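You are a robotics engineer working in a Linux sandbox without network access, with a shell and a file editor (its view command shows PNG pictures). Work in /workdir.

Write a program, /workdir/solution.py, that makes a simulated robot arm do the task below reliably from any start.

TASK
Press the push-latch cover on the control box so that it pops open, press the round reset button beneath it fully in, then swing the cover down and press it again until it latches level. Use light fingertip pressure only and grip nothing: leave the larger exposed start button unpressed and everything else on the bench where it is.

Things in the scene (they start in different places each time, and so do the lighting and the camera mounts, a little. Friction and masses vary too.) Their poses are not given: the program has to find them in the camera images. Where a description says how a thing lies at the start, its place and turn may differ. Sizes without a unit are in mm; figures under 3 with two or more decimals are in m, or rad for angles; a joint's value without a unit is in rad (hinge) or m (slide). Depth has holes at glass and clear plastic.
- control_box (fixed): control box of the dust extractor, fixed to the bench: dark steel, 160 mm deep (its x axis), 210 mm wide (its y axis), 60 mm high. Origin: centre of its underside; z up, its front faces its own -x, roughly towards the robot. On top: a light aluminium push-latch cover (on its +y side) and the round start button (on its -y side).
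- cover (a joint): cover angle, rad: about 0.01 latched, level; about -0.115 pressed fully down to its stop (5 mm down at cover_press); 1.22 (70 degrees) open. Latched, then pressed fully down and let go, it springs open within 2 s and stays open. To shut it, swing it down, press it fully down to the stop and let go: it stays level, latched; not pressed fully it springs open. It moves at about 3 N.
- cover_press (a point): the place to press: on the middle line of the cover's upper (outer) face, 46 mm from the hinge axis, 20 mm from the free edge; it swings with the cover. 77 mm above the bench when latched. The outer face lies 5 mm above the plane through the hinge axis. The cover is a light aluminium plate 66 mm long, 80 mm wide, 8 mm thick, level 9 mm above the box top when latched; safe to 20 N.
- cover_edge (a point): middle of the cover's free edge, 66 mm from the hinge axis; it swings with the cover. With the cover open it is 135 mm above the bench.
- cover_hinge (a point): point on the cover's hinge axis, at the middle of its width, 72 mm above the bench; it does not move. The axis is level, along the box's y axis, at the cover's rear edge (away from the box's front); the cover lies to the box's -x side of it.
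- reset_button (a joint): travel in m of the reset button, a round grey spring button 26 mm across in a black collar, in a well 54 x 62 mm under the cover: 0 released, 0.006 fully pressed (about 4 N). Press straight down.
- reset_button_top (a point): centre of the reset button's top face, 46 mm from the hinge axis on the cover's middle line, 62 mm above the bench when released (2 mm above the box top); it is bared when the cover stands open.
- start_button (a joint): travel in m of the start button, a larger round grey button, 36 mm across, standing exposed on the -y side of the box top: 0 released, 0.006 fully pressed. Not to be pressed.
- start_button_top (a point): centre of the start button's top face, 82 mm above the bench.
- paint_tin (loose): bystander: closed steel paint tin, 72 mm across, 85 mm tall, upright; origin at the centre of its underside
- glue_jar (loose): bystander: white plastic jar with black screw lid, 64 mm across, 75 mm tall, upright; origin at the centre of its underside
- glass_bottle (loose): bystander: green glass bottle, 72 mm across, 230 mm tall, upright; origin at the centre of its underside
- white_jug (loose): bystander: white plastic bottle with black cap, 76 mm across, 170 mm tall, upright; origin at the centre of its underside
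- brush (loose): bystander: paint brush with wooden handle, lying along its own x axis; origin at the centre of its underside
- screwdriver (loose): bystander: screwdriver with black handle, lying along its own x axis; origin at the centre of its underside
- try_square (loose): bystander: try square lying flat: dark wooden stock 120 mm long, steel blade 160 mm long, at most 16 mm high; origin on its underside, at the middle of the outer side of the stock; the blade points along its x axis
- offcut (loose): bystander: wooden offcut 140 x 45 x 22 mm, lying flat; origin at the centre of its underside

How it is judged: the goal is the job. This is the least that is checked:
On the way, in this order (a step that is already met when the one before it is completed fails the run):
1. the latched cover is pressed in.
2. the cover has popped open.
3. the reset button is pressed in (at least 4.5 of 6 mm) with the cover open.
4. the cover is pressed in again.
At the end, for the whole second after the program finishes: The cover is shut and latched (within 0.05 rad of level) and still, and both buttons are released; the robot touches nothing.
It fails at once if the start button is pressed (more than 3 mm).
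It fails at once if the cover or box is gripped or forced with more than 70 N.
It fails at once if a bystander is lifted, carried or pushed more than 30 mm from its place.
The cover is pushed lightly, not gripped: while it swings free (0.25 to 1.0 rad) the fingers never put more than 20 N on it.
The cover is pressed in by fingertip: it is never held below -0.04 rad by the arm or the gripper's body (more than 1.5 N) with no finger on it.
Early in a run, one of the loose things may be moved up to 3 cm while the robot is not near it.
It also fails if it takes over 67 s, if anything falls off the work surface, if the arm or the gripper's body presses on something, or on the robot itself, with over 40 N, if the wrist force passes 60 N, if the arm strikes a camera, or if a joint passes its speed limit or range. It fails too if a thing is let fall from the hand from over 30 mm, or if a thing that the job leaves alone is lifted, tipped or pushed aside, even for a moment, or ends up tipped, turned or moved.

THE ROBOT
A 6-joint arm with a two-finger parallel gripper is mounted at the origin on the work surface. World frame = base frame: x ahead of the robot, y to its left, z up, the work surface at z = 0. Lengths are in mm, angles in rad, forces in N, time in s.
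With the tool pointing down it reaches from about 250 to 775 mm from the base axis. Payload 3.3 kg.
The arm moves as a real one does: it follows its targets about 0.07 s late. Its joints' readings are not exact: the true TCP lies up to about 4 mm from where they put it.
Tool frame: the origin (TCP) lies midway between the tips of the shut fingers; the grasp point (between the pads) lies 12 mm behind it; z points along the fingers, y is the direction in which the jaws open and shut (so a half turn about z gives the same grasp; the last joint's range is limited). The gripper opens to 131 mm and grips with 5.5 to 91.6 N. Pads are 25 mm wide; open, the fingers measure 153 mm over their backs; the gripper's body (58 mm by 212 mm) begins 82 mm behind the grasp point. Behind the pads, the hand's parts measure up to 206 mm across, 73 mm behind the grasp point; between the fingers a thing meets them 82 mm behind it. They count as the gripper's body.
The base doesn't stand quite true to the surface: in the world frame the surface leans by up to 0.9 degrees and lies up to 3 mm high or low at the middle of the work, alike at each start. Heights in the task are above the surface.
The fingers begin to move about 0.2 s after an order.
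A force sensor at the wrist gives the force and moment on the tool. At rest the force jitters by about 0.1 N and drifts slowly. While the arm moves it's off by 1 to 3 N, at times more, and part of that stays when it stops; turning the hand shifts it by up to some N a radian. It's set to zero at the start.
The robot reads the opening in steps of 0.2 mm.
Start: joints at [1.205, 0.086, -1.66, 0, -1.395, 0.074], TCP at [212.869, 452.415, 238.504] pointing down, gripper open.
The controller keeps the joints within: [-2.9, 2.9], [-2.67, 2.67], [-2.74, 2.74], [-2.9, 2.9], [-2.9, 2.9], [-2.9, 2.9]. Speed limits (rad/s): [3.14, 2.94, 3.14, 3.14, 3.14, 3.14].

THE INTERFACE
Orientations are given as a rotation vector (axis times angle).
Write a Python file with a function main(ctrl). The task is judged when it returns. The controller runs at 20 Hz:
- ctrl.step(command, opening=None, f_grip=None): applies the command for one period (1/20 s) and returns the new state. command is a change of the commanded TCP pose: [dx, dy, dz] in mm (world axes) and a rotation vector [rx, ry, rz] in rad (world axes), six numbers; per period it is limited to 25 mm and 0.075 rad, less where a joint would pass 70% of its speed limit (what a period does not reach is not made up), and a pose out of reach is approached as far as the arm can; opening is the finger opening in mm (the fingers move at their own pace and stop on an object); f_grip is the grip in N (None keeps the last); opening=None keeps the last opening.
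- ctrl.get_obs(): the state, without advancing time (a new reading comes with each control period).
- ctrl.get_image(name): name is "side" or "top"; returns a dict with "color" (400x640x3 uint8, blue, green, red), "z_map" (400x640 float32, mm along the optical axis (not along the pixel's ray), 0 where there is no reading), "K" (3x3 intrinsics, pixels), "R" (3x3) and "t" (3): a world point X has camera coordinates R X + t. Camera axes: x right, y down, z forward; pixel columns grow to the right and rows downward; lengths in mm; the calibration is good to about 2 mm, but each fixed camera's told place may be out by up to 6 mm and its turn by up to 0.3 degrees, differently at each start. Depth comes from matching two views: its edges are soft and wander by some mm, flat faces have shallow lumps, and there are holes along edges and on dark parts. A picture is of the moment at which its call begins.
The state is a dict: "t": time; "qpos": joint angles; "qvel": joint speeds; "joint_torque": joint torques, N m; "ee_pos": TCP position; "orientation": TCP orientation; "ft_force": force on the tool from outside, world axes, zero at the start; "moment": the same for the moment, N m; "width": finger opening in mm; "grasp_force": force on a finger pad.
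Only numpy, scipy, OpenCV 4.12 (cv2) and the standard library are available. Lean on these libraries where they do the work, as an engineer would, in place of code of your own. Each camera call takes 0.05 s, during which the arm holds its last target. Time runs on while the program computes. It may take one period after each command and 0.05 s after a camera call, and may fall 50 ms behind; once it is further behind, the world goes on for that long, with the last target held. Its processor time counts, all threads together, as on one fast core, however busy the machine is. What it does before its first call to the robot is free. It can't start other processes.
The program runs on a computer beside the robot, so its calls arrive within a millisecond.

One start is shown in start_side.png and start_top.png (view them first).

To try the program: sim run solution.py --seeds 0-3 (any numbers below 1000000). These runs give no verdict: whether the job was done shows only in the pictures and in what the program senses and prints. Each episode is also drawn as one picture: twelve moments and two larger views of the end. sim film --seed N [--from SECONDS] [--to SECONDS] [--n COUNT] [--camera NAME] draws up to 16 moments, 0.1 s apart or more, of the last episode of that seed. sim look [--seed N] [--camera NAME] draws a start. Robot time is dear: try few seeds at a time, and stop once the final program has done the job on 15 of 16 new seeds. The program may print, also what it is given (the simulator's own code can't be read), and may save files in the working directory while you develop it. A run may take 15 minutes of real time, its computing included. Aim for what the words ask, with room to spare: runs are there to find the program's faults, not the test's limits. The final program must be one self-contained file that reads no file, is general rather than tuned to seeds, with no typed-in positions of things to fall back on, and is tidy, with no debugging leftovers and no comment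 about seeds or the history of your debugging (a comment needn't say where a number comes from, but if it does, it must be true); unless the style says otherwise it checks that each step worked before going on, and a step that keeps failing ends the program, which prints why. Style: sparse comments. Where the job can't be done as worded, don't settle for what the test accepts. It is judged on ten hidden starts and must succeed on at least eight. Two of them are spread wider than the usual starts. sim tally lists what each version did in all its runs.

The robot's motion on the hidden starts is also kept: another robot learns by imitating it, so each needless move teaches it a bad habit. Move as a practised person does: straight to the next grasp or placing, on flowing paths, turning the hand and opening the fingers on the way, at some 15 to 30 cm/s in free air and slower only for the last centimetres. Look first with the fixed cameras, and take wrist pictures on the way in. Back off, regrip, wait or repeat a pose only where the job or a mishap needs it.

View /workdir/start_side.png

View /workdir/start_top.png

```bash
cd /workdir; ls -la; sim --help; sim run --help; sim look --help; sim film --help; nproc
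```

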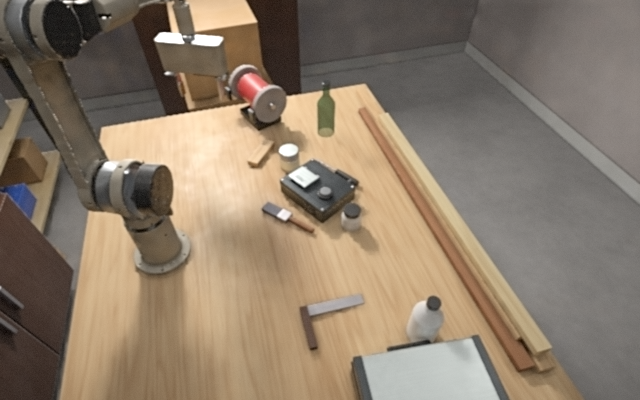

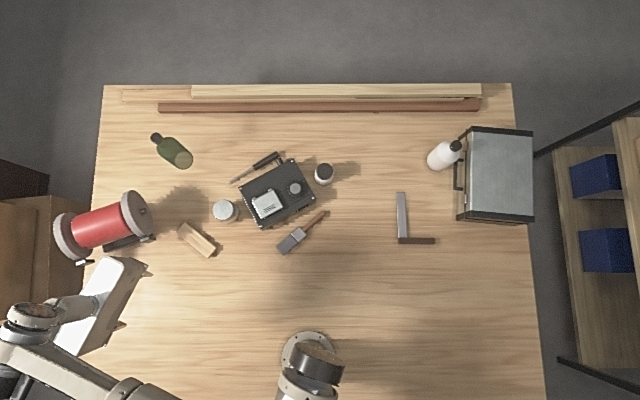

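```text
total 688
drwxr-xr-x  3 agent agent   4096 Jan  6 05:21 .
drwxr-xr-x 23 root  root    4096 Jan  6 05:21 ..
drwxr-xr-x  2 agent agent   4096 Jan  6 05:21 pics
-rw-r--r--  1 agent agent 331046 Jan  1  1970 start_side.png
-rw-r--r--  1 agent agent 357630 Jan  1  1970 start_top.png
usage: sim [-h] {run,look,film,tally} ...

positional arguments:
  {run,look,film,tally}

options:
  -h, --help            show this help message and exit
usage: sim run [-h] [--seeds SEEDS] [--film] program

positional arguments:
  program

options:
  -h, --help     show this help message and exit
  --seeds SEEDS
  --film
usage: sim look [-h] [--seed SEED] [--camera CAMERA]

options:
  -h, --help       show this help message and exit
  --seed SEED
  --camera CAMERA
usage: sim film [-h] [--seed SEED] [--from START] [--to STOP] [--n N]
                [--camera CAMERA]

options:
  -h, --help       show this help message and exit
  --seed SEED
  --from START
  --to STOP
  --n N
  --camera CAMERA
4
```

```bash
cd /workdir; mkdir -p data; cat > dump.py <<'E'
import numpy as np, pickle, os, time
def main(ctrl):
    o=ctrl.get_obs()
    d={'obs':o}
    for n in ('top','side'):
        d[n]=[ctrl.get_image(n) for _ in range(3)]
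    k=len(os.listdir('data'))
    pickle.dump(d,open('data/d%d.pkl'%k,'wb'))
    print(k,o)
    for n in ('top','side'): print(d[n][0]['K'],d[n][0]['R'],d[n][0]['t'])
E
sim run dump.py --seeds 0-5; ls data pics; python3 -c "import cv2,scipy,matplotlib;print(1)"
```

```text
seed 0: ran (1.6 s)
  peaks (forces smoothed over 0.04 s; joint_speed as a share of its limit): {'wrist_N': 0.03, 'joint_speed': 0.0}
  printed:
    0 {'t': 0.0, 'qpos': array([ 1.20500438e+00,  8.64945277e-02, -1.66078826e+00,  1.15485763e-04,
           -1.39519702e+00,  7.39964151e-02]), 'qvel': array([ 2.94446580e-04, -1.28221609e-04, -5.79403659e-04, -2.34751906e-04,
            7.10509436e-05, -4.39467779e-04]), 'joint_torque': array([-2.22071160e-01, -2.21720907e+01,  1.90719625e+01, -1.03556592e+00,
           -3.07079458e-02,  1.80545702e-02]), 'ee_pos': array([212.74922788, 452.218357  , 238.07492456]), 'orientation': array([ 2.65215210e+00,  1.68313367e+00, -1.22458184e-03]), 'ft_force': array([0., 0., 0.]), 'moment': array([-2.98052229e-05, -4.19369008e-04,  2.53680674e-04]), 'grasp_force': 0.0, 'width': 131.215}
    [[352.88171528   0.         310.74070225]
     [  0.         352.88171528 199.45410742]
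     [  0.           0.           1.        ]] [[-0.00731676 -0.99995371 -0.00624892]
     [-0.98446794  0.00829936 -0.1753682 ]
     [ 0.17541194  0.00486874 -0.98448309]] [ -28.76197389  509.75038716 1131.80351918]
    [[385.79686684   0.         312.14132452]
     [  0.         385.79686684 205.61045281]
     [  0.           0.           1.        ]] [[ 0.96638452 -0.25700837 -0.0069036 ]
     [-0.1943224  -0.71256849 -0.67415499]
     [ 0.16834419  0.65283446 -0.73855765]] [-494.51197765  128.43567251 1216.02830017]
seed 1: ran (1.6 s)
  peaks (forces smoothed over 0.04 s; joint_speed as a share of its limit): {'wrist_N': 0.03, 'joint_speed': 0.0}
  printed:
    3 {'t': 0.0, 'qpos': array([ 1.20500607e+00,  8.64960699e-02, -1.66079060e+00,  1.13810695e-04,
           -1.39519655e+00,  7.40008662e-02]), 'qvel': array([-1.85086669e-04,  2.09815887e-04, -4.77127484e-04,  2.49929603e-05,
            1.40544229e-03,  1.65593058e-04]), 'joint_torque': array([-2.12302470e-01, -2.22311619e+01,  1.90942581e+01, -1.02887603e+00,
            1.90711257e-02,  4.19851897e-02]), 'ee_pos': array([212.74868332, 452.21767404, 238.07314864]), 'orientation': array([ 2.65215134e+00,  1.68312858e+00, -1.22733458e-03]), 'ft_force': array([0., 0., 0.]), 'moment': array([0.00486073, 0.0032403 , 0.00183157]), 'grasp_force': 0.0, 'width': 131.215}
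    [[352.88171528   0.         310.74070225]
     [  0.         352.88171528 199.45410742]
     [  0.           0.           1.        ]] [[-0.01989841 -0.99972396 -0.01249201]
     [-0.9828028   0.02185279 -0.18336061]
     [ 0.18358298  0.0086286  -0.98296635]] [  -7.10484232  506.07330159 1151.6874487 ]
    [[385.79686684   0.         312.14132452]
     [  0.         385.79686684 205.61045281]
     [  0.           0.           1.        ]] [[ 0.9588754  -0.28214748 -0.03083459]
     [-0.23028791 -0.70989091 -0.66559926]
     [ 0.16590796  0.64532759 -0.74567208]] [-484.90813847  152.68246796 1219.22483308]
seed 2: ran (1.6 s)
  peaks (forces smoothed over 0.04 s; joint_speed as a share of its limit): {'wrist_N': 0.03, 'joint_speed': 0.0}
  printed:
    2 {'t': 0.0, 'qpos': array([ 1.20500833e+00,  8.64961275e-02, -1.66078952e+00,  1.15328835e-04,
           -1.39519838e+00,  7.40022163e-02]), 'qvel': array([-0.00027156, -0.00022314,  0.000556  ,  0.00030405,  0.00106944,
           -0.00094936]), 'joint_torque': array([ -0.22190933, -22.27087021,  19.07020209,  -1.03646395,
            -0.02662042,  -0.03241358]), 'ee_pos': array([212.74710599, 452.21816775, 238.07354797]), 'orientation': array([ 2.65215140e+00,  1.68312983e+00, -1.22975054e-03]), 'ft_force': array([0., 0., 0.]), 'moment': array([-7.46176477e-05,  7.06157186e-04,  5.32508510e-04]), 'grasp_force': 0.0, 'width': 131.215}
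    [[352.88171528   0.         310.74070225]
     [  0.         352.88171528 199.45410742]
     [  0.           0.           1.        ]] [[ 0.01460346 -0.99970072  0.0196266 ]
     [-0.9837284  -0.01787984 -0.17877009]
     [ 0.17906751 -0.01669658 -0.9836951 ]] [ -39.66765854  512.150497   1156.6278832 ]
    [[385.79686684   0.         312.14132452]
     [  0.         385.79686684 205.61045281]
     [  0.           0.           1.        ]] [[ 0.96062295 -0.27784851 -0.00193549]
     [-0.21195189 -0.72825471 -0.65170658]
     [ 0.17966617  0.62645453 -0.75846871]] [-506.24796018  134.63102216 1227.31404856]
seed 3: ran (1.6 s)
  peaks (forces smoothed over 0.04 s; joint_speed as a share of its limit): {'wrist_N': 0.03, 'joint_speed': 0.0}
  printed:
    1 {'t': 0.0, 'qpos': array([ 1.20500670e+00,  8.64958247e-02, -1.66079120e+00,  1.15137594e-04,
           -1.39519428e+00,  7.39999795e-02]), 'qvel': array([-0.00038576,  0.00043405,  0.00019092,  0.00044209,  0.00051227,
           -0.00078652]), 'joint_torque': array([-2.59612501e-01, -2.23375841e+01,  1.90600535e+01, -9.85925206e-01,
           -5.36303390e-03, -6.42447415e-03]), 'ee_pos': array([212.7481614 , 452.21846554, 238.07292629]), 'orientation': array([ 2.65215211e+00,  1.68313146e+00, -1.22615093e-03]), 'ft_force': array([0., 0., 0.]), 'moment': array([-0.00382658,  0.00059935,  0.0029171 ]), 'grasp_force': 0.0, 'width': 131.215}
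    [[352.88171528   0.         310.74070225]
     [  0.         352.88171528 199.45410742]
     [  0.           0.           1.        ]] [[ 0.02303102 -0.99962485 -0.01482304]
     [-0.98855805 -0.02056016 -0.14943314]
     [ 0.14907231  0.01809504 -0.98866072]] [ -16.88442005  490.10781958 1171.0392159 ]
    [[385.79686684   0.         312.14132452]
     [  0.         385.79686684 205.61045281]
     [  0.           0.           1.        ]] [[ 0.9622017  -0.27231722 -0.00334852]
     [-0.20525049 -0.71703811 -0.66612955]
     [ 0.17899753  0.64163828 -0.74582854]] [-483.28180665  133.74295876 1199.87445081]
seed 4: ran (1.6 s)
  peaks (forces smoothed over 0.04 s; joint_speed as a share of its limit): {'wrist_N': 0.03, 'joint_speed': 0.0}
  printed:
    5 {'t': 0.0, 'qpos': array([ 1.20500646e+00,  8.64961408e-02, -1.66079000e+00,  1.16486945e-04,
           -1.39519620e+00,  7.39998648e-02]), 'qvel': array([-1.28104703e-04,  2.51782672e-04, -8.22111657e-05, -2.55678131e-04,
            3.29198445e-04, -2.74516366e-04]), 'joint_torque': array([ -0.22976543, -22.30582213,  19.05985174,  -1.01859986,
            -0.06690687,  -0.02461537]), 'ee_pos': array([212.74777475, 452.21842054, 238.07326248]), 'orientation': array([ 2.65215279e+00,  1.68313123e+00, -1.22868733e-03]), 'ft_force': array([0., 0., 0.]), 'moment': array([ 0.00067881, -0.00126959,  0.00594107]), 'grasp_force': 0.0, 'width': 131.215}
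    [[352.88171528   0.         310.74070225]
     [  0.         352.88171528 199.45410742]
     [  0.           0.           1.        ]] [[ 0.01160223 -0.99970117 -0.02151655]
     [-0.98271395 -0.00742373 -0.18498156]
     [ 0.18476655  0.02329082 -0.98250642]] [ -18.12198759  508.7893423  1154.51769521]
    [[385.79686684   0.         312.14132452]
     [  0.         385.79686684 205.61045281]
     [  0.           0.           1.        ]] [[ 0.9773072  -0.21150248 -0.01171884]
     [-0.16553071 -0.72802052 -0.66527115]
     [ 0.13217494  0.65211412 -0.74650986]] [-472.86145177  110.47911213 1261.90384712]
seed 5: ran (1.6 s)
  peaks (forces smoothed over 0.04 s; joint_speed as a share of its limit): {'wrist_N': 0.03, 'joint_speed': 0.0}
  printed:
    4 {'t': 0.0, 'qpos': array([ 1.20500683e+00,  8.64943564e-02, -1.66079043e+00,  1.12571316e-04,
           -1.39519588e+00,  7.39977503e-02]), 'qvel': array([ 0.00013611,  0.00081942, -0.00022304, -0.00056507,  0.00086298,
           -0.00045037]), 'joint_torque': array([-2.25309597e-01, -2.23883846e+01,  1.90147316e+01, -9.97837131e-01,
           -7.89973553e-02,  2.10079509e-02]), 'ee_pos': array([212.7488754 , 452.21804578, 238.07414271]), 'orientation': array([ 2.65214836e+00,  1.68313430e+00, -1.22297355e-03]), 'ft_force': array([0., 0., 0.]), 'moment': array([-0.00571763, -0.00201095, -0.00048779]), 'grasp_force': 0.0, 'width': 131.215}
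    [[352.88171528   0.         310.74070225]
     [  0.         352.88171528 199.45410742]
     [  0.           0.           1.        ]] [[-0.01590627 -0.99983648  0.00860248]
     [-0.98508373  0.0141961  -0.17148909]
     [ 0.17133893 -0.01120191 -0.98514846]] [ -21.93814002  499.98318578 1146.93562391]
    [[385.79686684   0.         312.14132452]
     [  0.         385.79686684 205.61045281]
     [  0.           0.           1.        ]] [[ 0.95643624 -0.29047265 -0.02924651]
     [-0.23342948 -0.70073292 -0.67415432]
     [ 0.1753294   0.65161262 -0.73801124]] [-477.17906987  167.07084731 1223.1915347 ]
6 run
data:
d0.pkl
d1.pkl
d2.pkl
d3.pkl
d4.pkl
d5.pkl

pics:
Traceback (most recent call last):
  File "<string>", line 1, in <module>
    import cv2,scipy,matplotlib;print(1)
    ^^^^^^^^^^^^^^^^^^^^^^^^^^^
ModuleNotFoundError: No module named 'matplotlib'
```

```bash
cd /workdir; cat > v.py <<'E'
import pickle,numpy as np,cv2
def cloud(im):
    z=im['z_map'];K=im['K'];v,u=np.mgrid[:400,:640]
    P=np.stack([(u-K[0,2])/K[0,0]*z,(v-K[1,2])/K[1,1]*z,z],-1)
    return (P-im['t'])@im['R']
rows=[];full=[]
for k in range(6):
    d=pickle.load(open(f'data/d{k}.pkl','rb'));row=[]
    full.append(d['top'][0]['color'])
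    im=d['top'][0];W=cloud(im)
    m=((W[...,2]>50)&(W[...,2]<68)&(im['color'].max(-1)<100)&(im['z_map']>0)&(W[...,0]>250)&(W[...,0]<750)&(abs(W[...,1])<350)).astype(np.uint8)
    n,l,s,c=cv2.connectedComponentsWithStats(m);i=1+np.argmax(s[1:,4]);C=W[l==i].mean(0);print(k,C)
    for nme in('top','side'):
        im=d[nme][0];W=cloud(im);p=im['K']@(im['R']@C+im['t']);u,v=(p[:2]/p[2]).astype(int)
        sl=np.s_[v-50:v+50,u-55:u+55]
        h=cv2.applyColorMap(np.clip((W[...,2]-40)*5,0,255).astype(np.uint8),cv2.COLORMAP_TURBO);h[im['z_map']==0]=0
        row+=[cv2.resize(im['color'][sl],None,fx=4,fy=4,interpolation=cv2.INTER_CUBIC),cv2.resize(h[sl],None,fx=4,fy=4,interpolation=0)]
    rows.append(np.hstack(row))
cv2.imwrite('a.png',np.vstack(rows[:3]));cv2.imwrite('b.png',np.vstack(rows[3:]))
cv2.imwrite('c.png',np.vstack([np.hstack(full[i:i+2]) for i in(0,2,4)]))
E
python3 v.py
```

View /workdir/a.png

View /workdir/b.png

View /workdir/c.png

```text
0 [563.41897464 -64.66942289  63.73128456]
1 [586.60972029 -40.42397553  62.8128768 ]
2 [605.90841539  14.35696931  63.5790559 ]
3 [558.35867367 235.64803566  60.76867655]
4 [539.13267629 -41.34552842  63.72585204]
5 [572.02688551 -85.53584062  54.74158061]
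```

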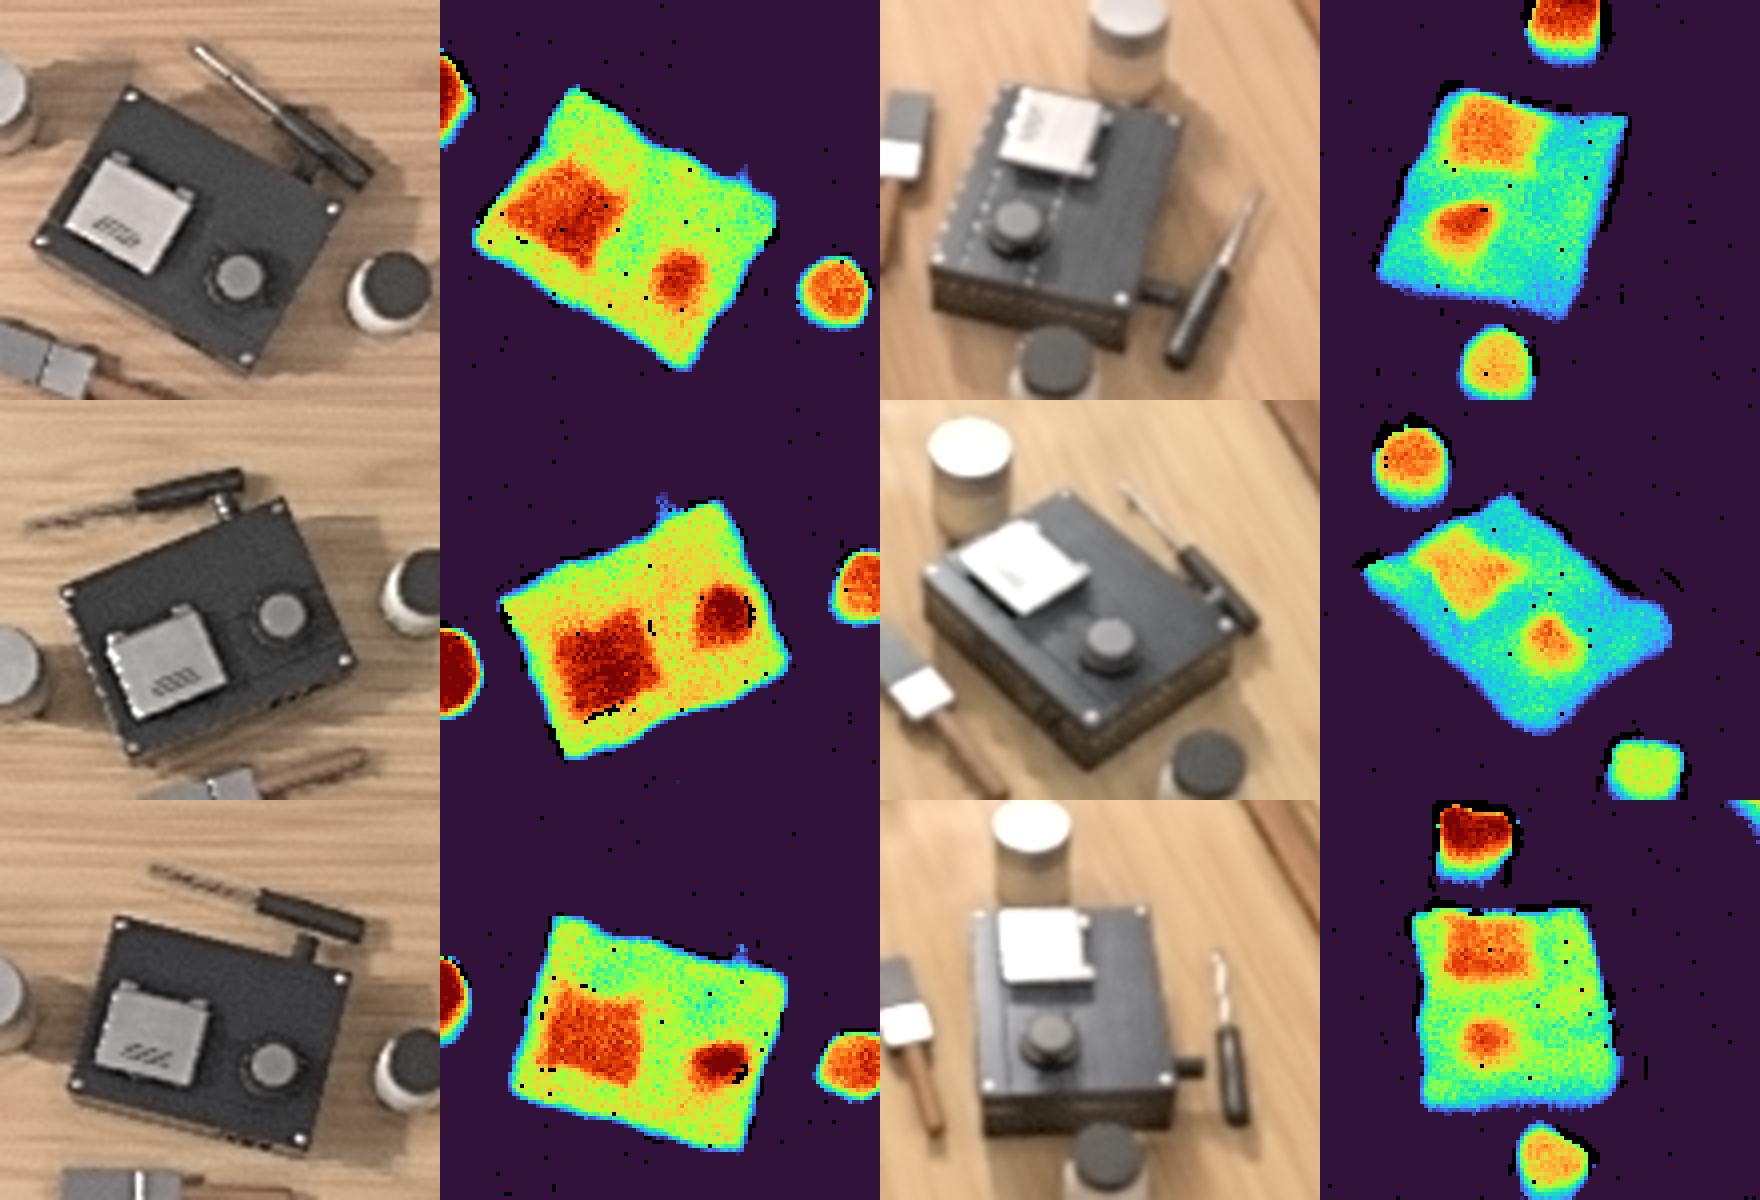

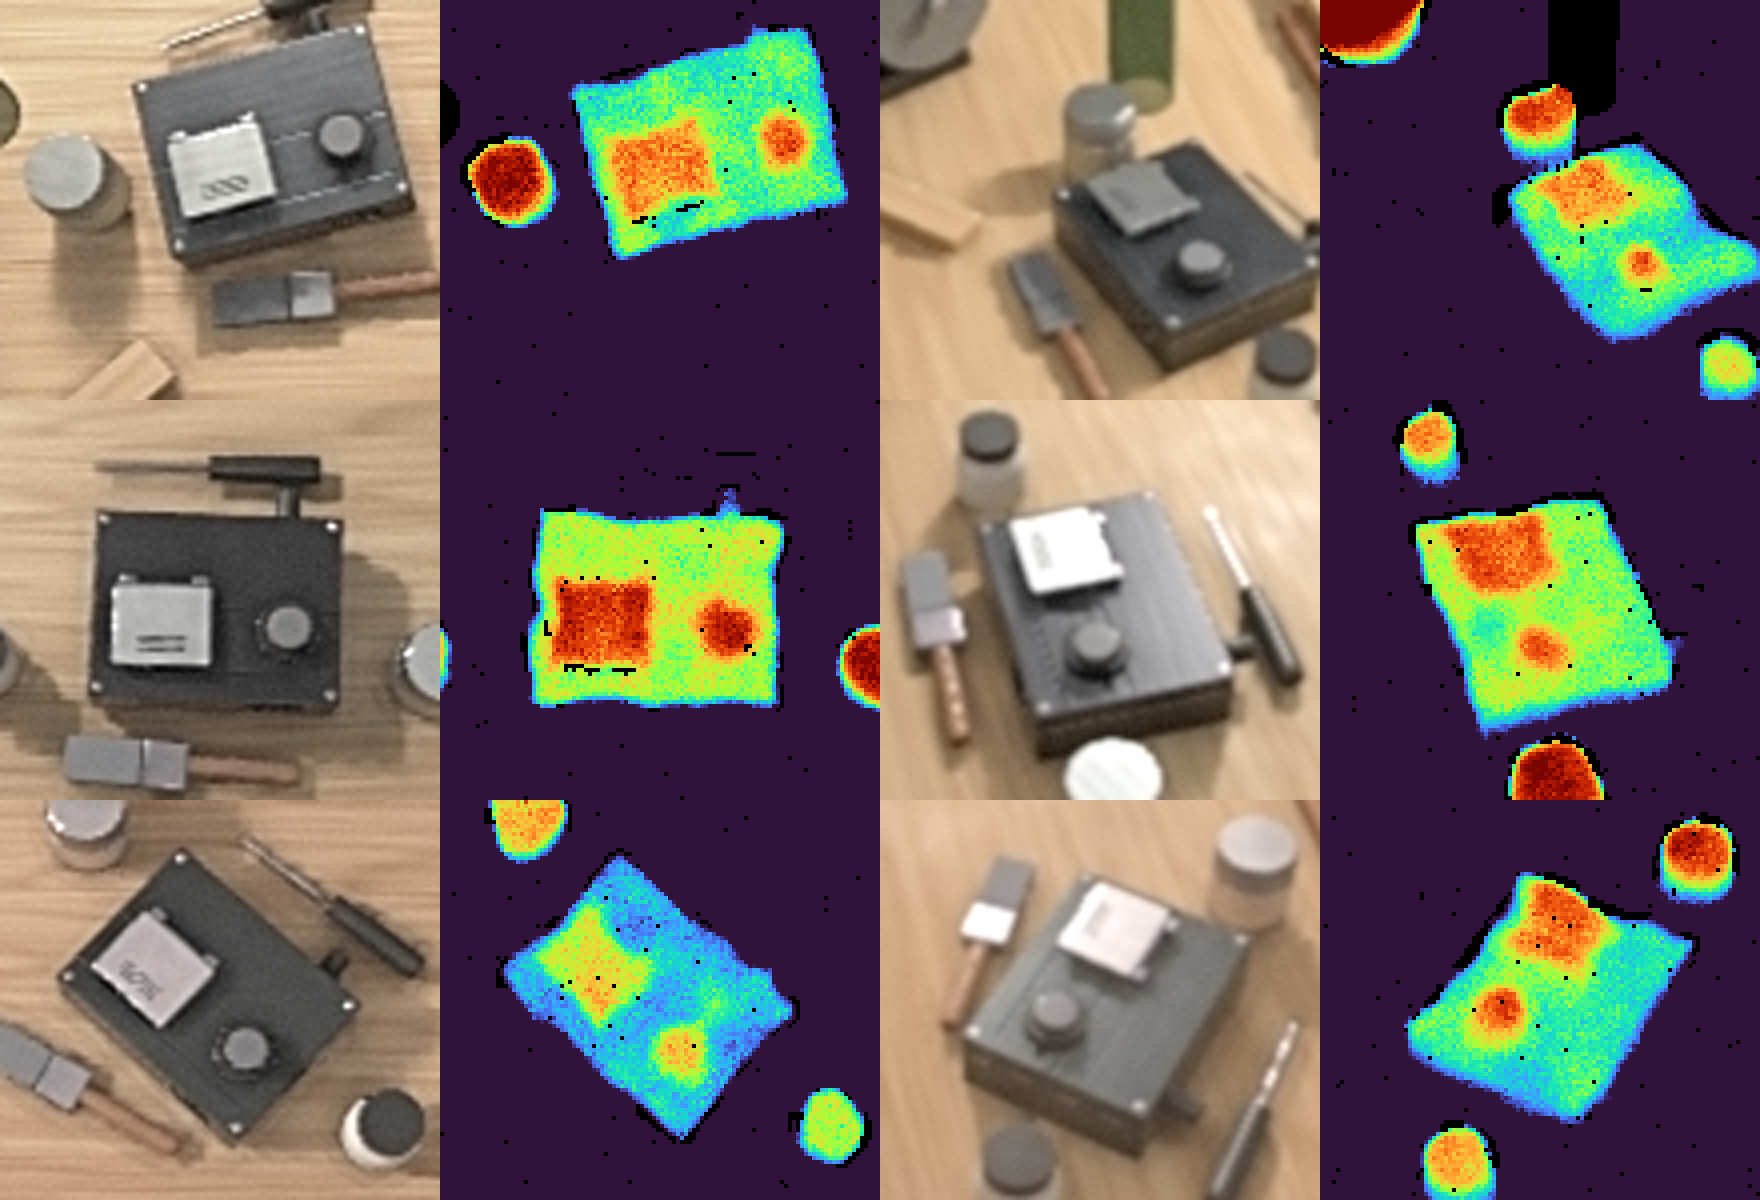

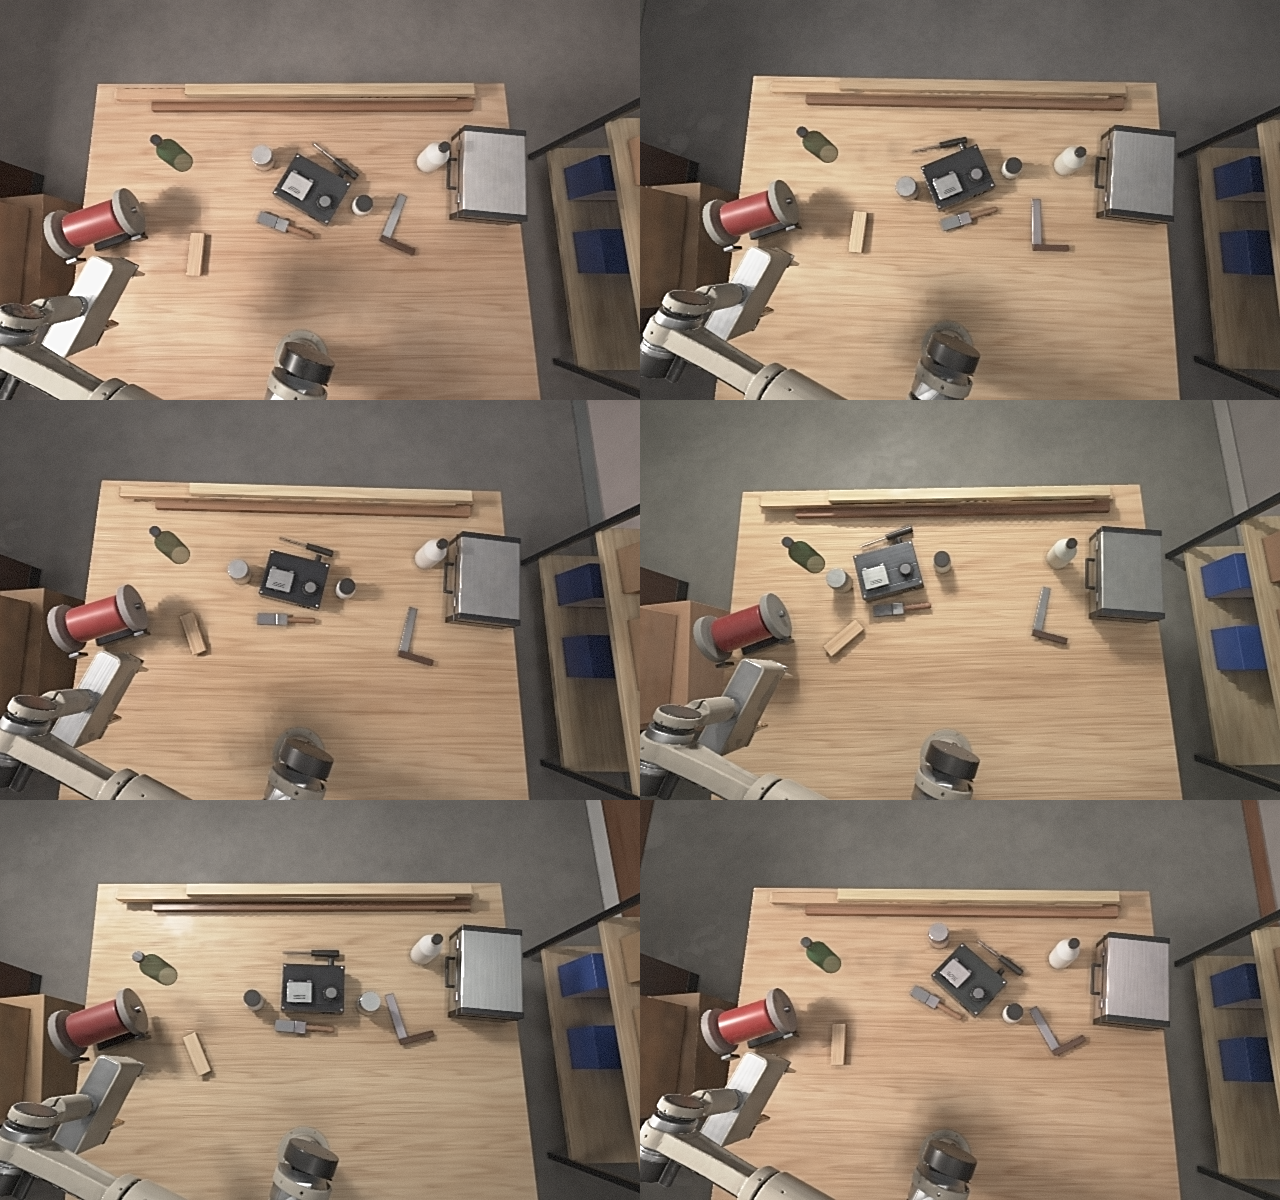

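```bash
cd /workdir; cat > p.py <<'E'
import pickle,numpy as np,cv2,time
from scipy import ndimage,optimize
def cloud(im):
    z=im['z_map'];K=im['K'];v,u=np.mgrid[:400,:640]
    P=np.stack([(u-K[0,2])/K[0,0]*z,(v-K[1,2])/K[1,1]*z,z],-1)
    return (P-im['t'])@im['R']
def proj(im,X):
    p=(X@im['R'].T+im['t'])@im['K'].T
    return p[...,:2]/p[...,2:]
def plane(W,ok):
    P=W[ok&(abs(W[...,2])<25)&(W[...,0]>200)&(W[...,0]<780)&(abs(W[...,1])<500)][::5]
    A=np.c_[P[:,:2],np.ones(len(P))];k=np.ones(len(P),bool)
    for tol in(10,6,4,4):
        c=np.linalg.lstsq(A[k],P[k,2],rcond=None)[0];k=abs(A@c-P[:,2])<tol
    return c
rows=[]
for k in range(6):
    d=pickle.load(open(f'data/d{k}.pkl','rb'));row=[]
    for nme in('top','side'):
        im=d[nme][0];W=cloud(im);ok=im['z_map']>0;c=plane(W,ok)
        H=W[...,2]-W[...,:2]@c[:2]-c[2]
        m=(ok&(H>45)&(H<95)&(W[...,0]>250)&(W[...,0]<780)&(abs(W[...,1])<400)).astype(np.uint8)
        m=cv2.morphologyEx(m,cv2.MORPH_OPEN,np.ones((3,3)))
        n,l,s,_=cv2.connectedComponentsWithStats(m);i=1+np.argmax(s[1:,4]);P=W[l==i]
        r=cv2.minAreaRect(P[:,:2].astype(np.float32))
        print(k,nme,np.round(np.degrees(c[:2]),2),round(c@[560,0,1],1),np.round(r[0],1),np.round(r[1]),round(r[2],1),np.median(H[l==i]).round(1), 'zrep',np.std((d[nme][1]['z_map']-im['z_map'])[l==i]).round(1))
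        if nme=='top':
            C=np.array(r[0]);a=np.radians((r[2]+45)%90-45)
        ex=np.array([np.cos(a),np.sin(a)]);ey=np.array([-ex[1],ex[0]])
        g=np.arange(-120,120,.6);X=C-g[:,None,None]*ex-g[None,:,None]*ey
        for h in(60,77):
            uv=proj(im,np.dstack([X,X@c[:2]+c[2]+h])).astype(np.float32)
            row.append(cv2.remap(im['color'],uv[...,0],uv[...,1],cv2.INTER_CUBIC))
    rows.append(np.hstack(row))
print(-im['R'].T@im['t'])
cv2.imwrite('a.png',np.vstack(rows[:4]))
E
python3 p.py; sim look --seed 0 --camera x
```

View /workdir/a.png

```text
0 top [-0.64  0.5 ] 7.2 [546.5 -36. ] [211. 165.] 59.4 60.9 zrep 65.2
0 side [-0.85  0.58] -1.9 [541.3 -32.5] [228. 163.] 60.4 61.4 zrep 170.8
1 top [-0.54  0.29] 10.9 [566.1 -26.2] [169. 209.] 23.6 60.7 zrep 96.9
1 side [-0.47  0.16] -3.0 [571.9 -18.8] [177. 222.] 25.0 60.2 zrep 156.1
2 top [-0.41  0.51] 7.4 [580.7  29. ] [210. 164.] 75.2 60.3 zrep 129.2
2 side [-0.3   0.58] 3.5 [585.   31.9] [228. 161.] 77.9 60.9 zrep 96.7
3 top [-0.68  0.74] -1.4 [618.3 199.8] [171. 213.] 13.7 61.3 zrep 111.4
3 side [-0.72  0.43] 0.4 [620.7 187.6] [174. 233.] 15.1 59.4 zrep 134.8
4 top [-0.61  0.47] 7.6 [538.8 -38.5] [209. 163.] 89.1 60.4 zrep 113.9
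4 side [-0.47  0.63] 4.6 [540.2 -31.3] [224. 168.] 88.8 60.9 zrep 143.0
5 top [-0.57  0.39] -6.3 [586.1 -73.3] [217. 168.] 49.1 61.2 zrep 117.1
5 side [-0.74  0.64] 1.4 [582.7 -69.4] [226. 166.] 48.1 59.6 zrep 111.1
[ 313.62652584 -842.48561987 1009.98083584]
refused: cameras: side, top
```

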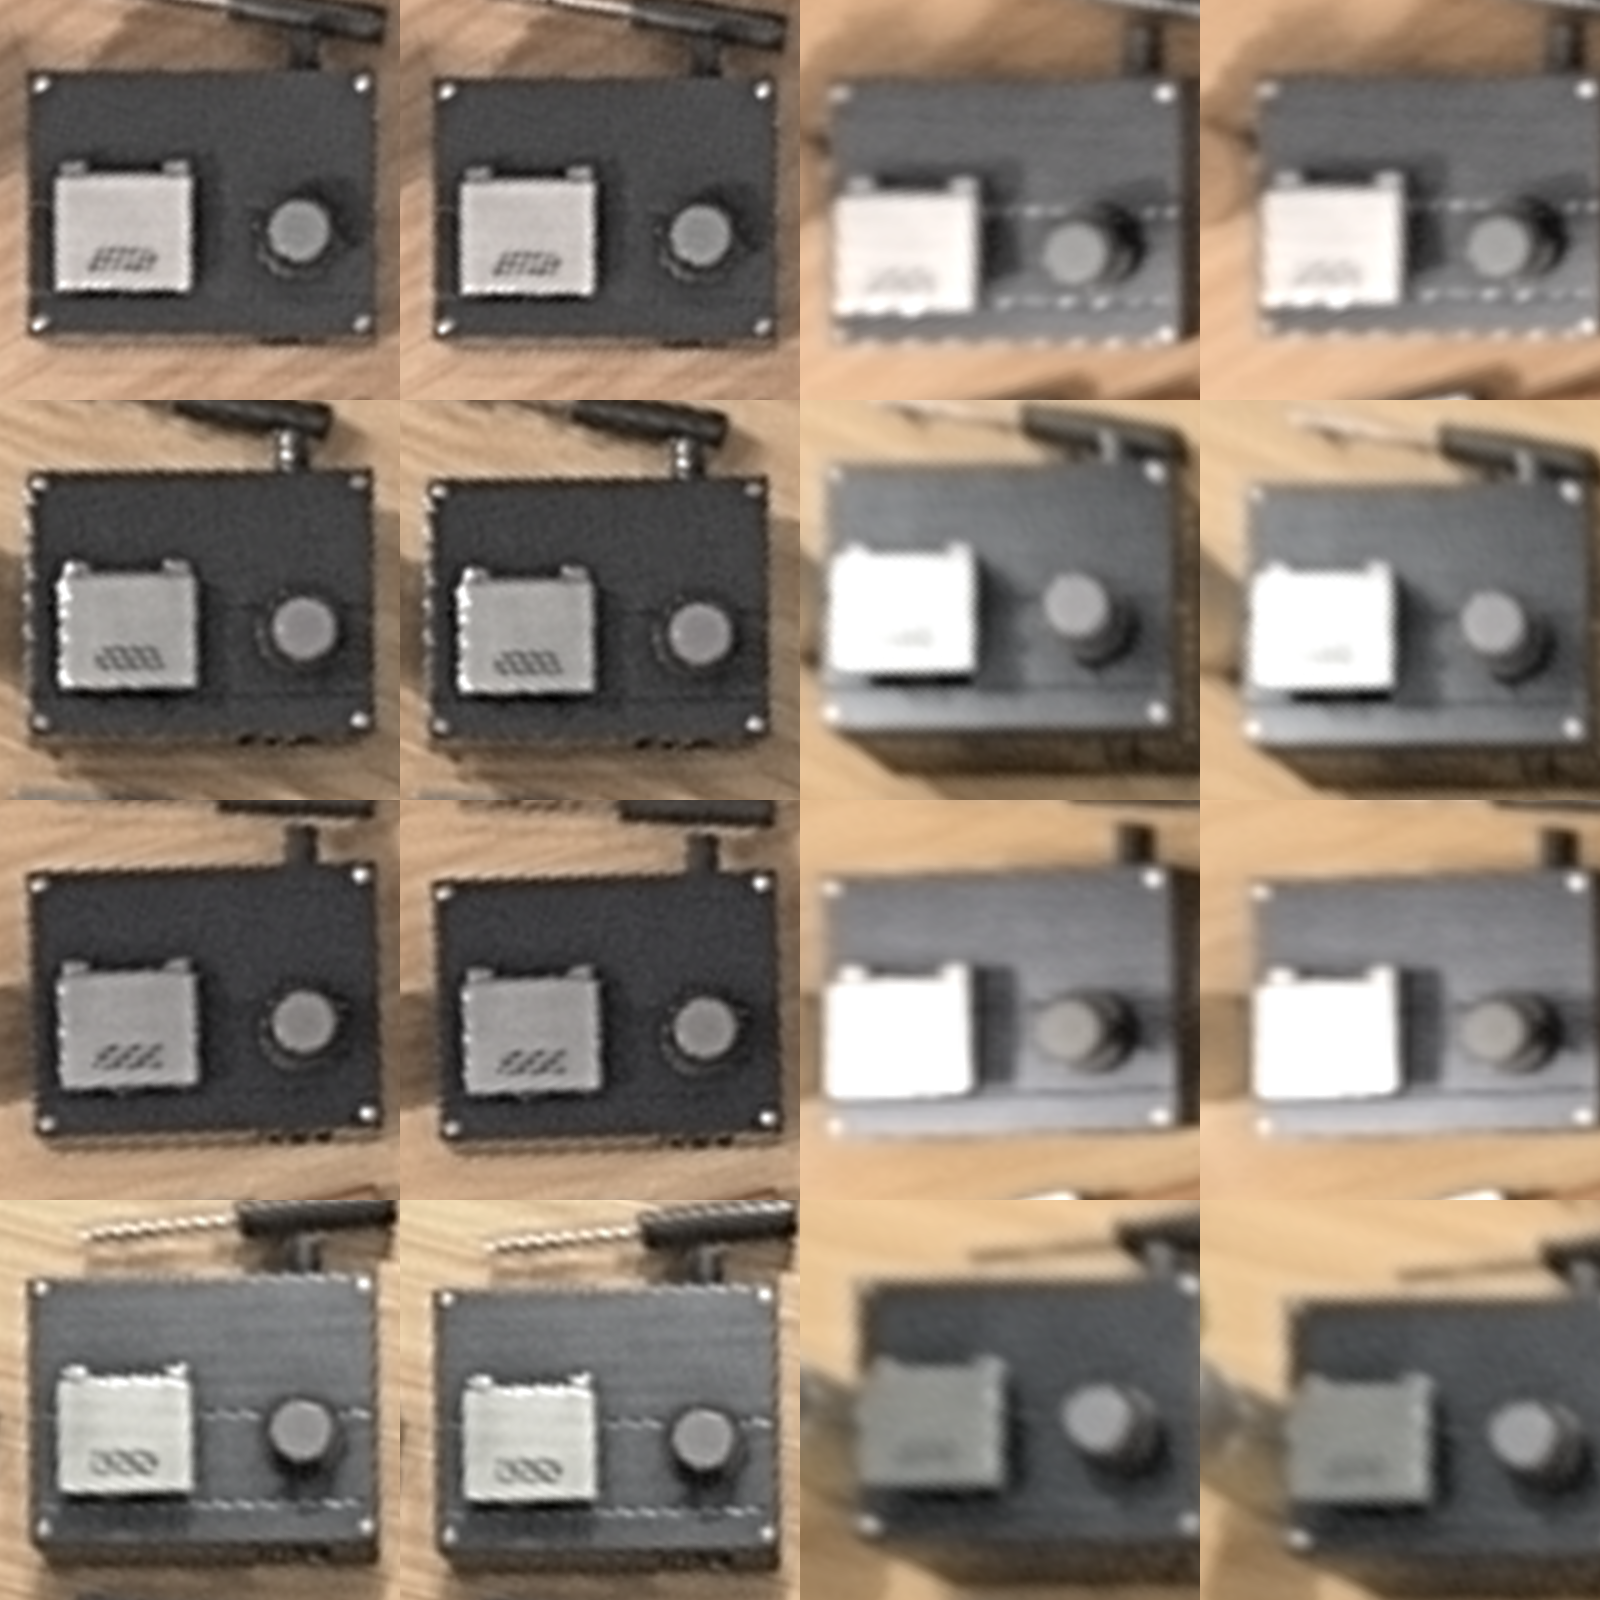

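```bash
cd /workdir; cat > p2.py <<'E'
exec(open('p.py').read().split('rows=[]')[0])
def samp(g,im,X):
    uv=proj(im,X);return ndimage.map_coordinates(g,[uv[...,1],uv[...,0]],order=3,prefilter=False,mode='nearest')
def place(p,L,c):
    co,s=np.cos(p[2]),np.sin(p[2]);x=p[0]+co*L[...,0]-s*L[...,1];y=p[1]+s*L[...,0]+co*L[...,1]
    return np.stack([x,y,L[...,2]+c[0]*x+c[1]*y+c[2]],-1)
acc={}
for k in range(6):
    d=pickle.load(open(f'data/d{k}.pkl','rb'))
    for nme in('top','side'):
        im=d[nme][0];W=cloud(im);ok=im['z_map']>0;c=plane(W,ok)
        H=W[...,2]-W[...,:2]@c[:2]-c[2]
        m=(ok&(H>45)&(H<95)&(W[...,0]>250)&(W[...,0]<780)&(abs(W[...,1])<400)).astype(np.uint8)
        m=cv2.morphologyEx(m,cv2.MORPH_OPEN,np.ones((3,3)))
        n,l,s,_=cv2.connectedComponentsWithStats(m);i=1+np.argmax(s[1:,4]);P=W[l==i]
        r=cv2.minAreaRect(P[:,:2].astype(np.float32))
        p=np.r_[r[0],np.radians((r[2]+45)%90-45)]
        g=im['color'][...,0].astype(float)
        g=ndimage.gaussian_filter(g,.6)-ndimage.gaussian_filter(g,1.5)
        S=np.array([[a*72,b*97,61] for a in(-1,1) for b in(-1,1)],float)
        f=lambda q:-np.sqrt(np.clip(samp(g,im,place([q[0],q[1],q[2]/100],S,c)),0,None)).sum()
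        G=[np.r_[p[:2],p[2]*100]+[a,b,e] for a in range(-10,11,2) for b in range(-10,11,2) for e in range(-6,7,2)]
        q=min(G,key=f);q=optimize.minimize(f,q,method='Nelder-Mead',options=dict(initial_simplex=q+np.r_[np.zeros((1,3)),np.eye(3)])).x;q[2]/=100
        loc=[]
        for s_ in S:
            o=optimize.minimize(lambda e:-samp(g,im,place(q,(s_+[e[0],e[1],0])[None],c))[0],[0,0],method='Nelder-Mead',options=dict(initial_simplex=[[0,0],[1,0],[0,1]]))
            loc.append(s_[:2]+o.x)
        c0=np.array([-.0103,.0087,0]);c0[2]=1.5-c0[0]*560
        C=place(q,np.array([0,0,61.]),c);O=-im['R'].T@im['t'];t=(61-(O[2]-O[:2]@c0[:2]-c0[2]))/((C-O)@[-c0[0],-c0[1],1])
        print(k,nme,q[:2].round(1),np.degrees(q[2]).round(1),(O+t*(C-O)).round(1),np.abs(loc).mean(0).round(1))
        gg=np.arange(-120,120,.5);
        for h in(77,82):
            L=np.stack(np.broadcast_arrays(-gg[:,None],-gg[None],h),-1)
            uv=proj(im,place(q,L,c)).astype(np.float32)
            acc.setdefault((nme,h),[]).append(cv2.remap(im['color'],uv[...,0],uv[...,1],cv2.INTER_CUBIC))
cv2.imwrite('a.png',np.hstack([np.mean(v,0) for v in acc.values()]))
for nme in('top','side'):
  for A,B in zip(acc[nme,77],acc[nme,82]):
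    A=A.mean(-1);B=B.mean(-1)
    px=np.gradient(A[:,130:170].mean(1));py=np.gradient(A[240:290].mean(0))
    bx=np.gradient(B[:,350:366].mean(1));by=np.gradient(B[272:288].mean(0))
    print(nme,-gg[190+px[190:240].argmax()],-gg[330+px[330:370].argmin()],-gg[50+py[50:100].argmax()],-gg[200+py[200:260].argmin()],'|',-gg[220+bx[220:260].argmax()],-gg[300+bx[300:330].argmin()],-gg[300+by[300:350].argmax()],-gg[370+by[370:420].argmin()])
E
python3 p2.py
```

View /workdir/a.png

```text
0 top [544.2 -35.1] -30.5 [545.4 -35.1  62.3] [71.4 96.3]
0 side [538.5 -33.5] -30.4 [537.7 -36.3  62.4] [72.3 98.2]
1 top [564.6 -25.9] 23.9 [566.7 -25.9  62.2] [71.  95.1]
1 side [568.8 -22. ] 23.8 [567.4 -25.6  62.2] [72.1 96.7]
2 top [580.7  27.4] -12.9 [582.1  27.6  62.5] [71.2 95.9]
2 side [580.1  31.4] -13.0 [580.7  33.3  62.6] [71.2 97.1]
3 top [615.2 196.7] 14.3 [614.6 196.3  63.6] [72.3 96.5]
3 side [621.3 181.9] 13.3 [620.8 180.4  63.4] [73.8 92.2]
4 top [537.2 -35.3] -2.7 [538.5 -35.4  62.4] [71.4 95.6]
4 side [539.3 -34.9] -2.2 [540.1 -32.4  62.4] [72.  97.2]
5 top [582.1 -72.9] -42.1 [580.2 -72.7  61.7] [71.4 96.9]
5 side [581.4 -71.8] -41.9 [581.3 -72.1  61.7] [72.3 97.3]
top 15.0 -53.5 84.5 4.0 | -2.0 -37.0 -42.5 -77.0
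top 13.5 -53.5 84.5 3.5 | -2.5 -38.0 -42.5 -78.0
top 14.0 -53.0 84.5 3.5 | -3.0 -37.5 -43.0 -78.0
top 12.5 -55.5 84.5 6.0 | -4.5 -38.5 -42.0 -77.0
top 12.0 -54.0 84.5 4.5 | -4.0 -37.0 -43.0 -77.0
top 15.0 -54.0 85.5 4.0 | -1.5 -36.0 -43.0 -78.5
side 17.5 -56.0 83.5 1.0 | -3.0 -35.5 -43.0 -80.0
side 12.5 -57.5 86.5 1.5 | -3.0 -39.0 -43.0 -79.5
side 14.5 -55.5 85.5 -1.0 | -3.5 -34.5 -33.0 -80.0
side 11.5 -60.5 85.5 -0.0 | -3.0 -40.5 -41.0 -79.0
side 15.5 -55.5 84.0 0.5 | -2.5 -38.5 -30.0 -79.0
side 16.0 -53.5 84.0 1.5 | -2.0 -36.0 -43.0 -77.5
[ WARN:0@1.281] global loadsave.cpp:1063 imwrite_ Unsupported depth image for selected encoder is fallbacked to CV_8U.
```

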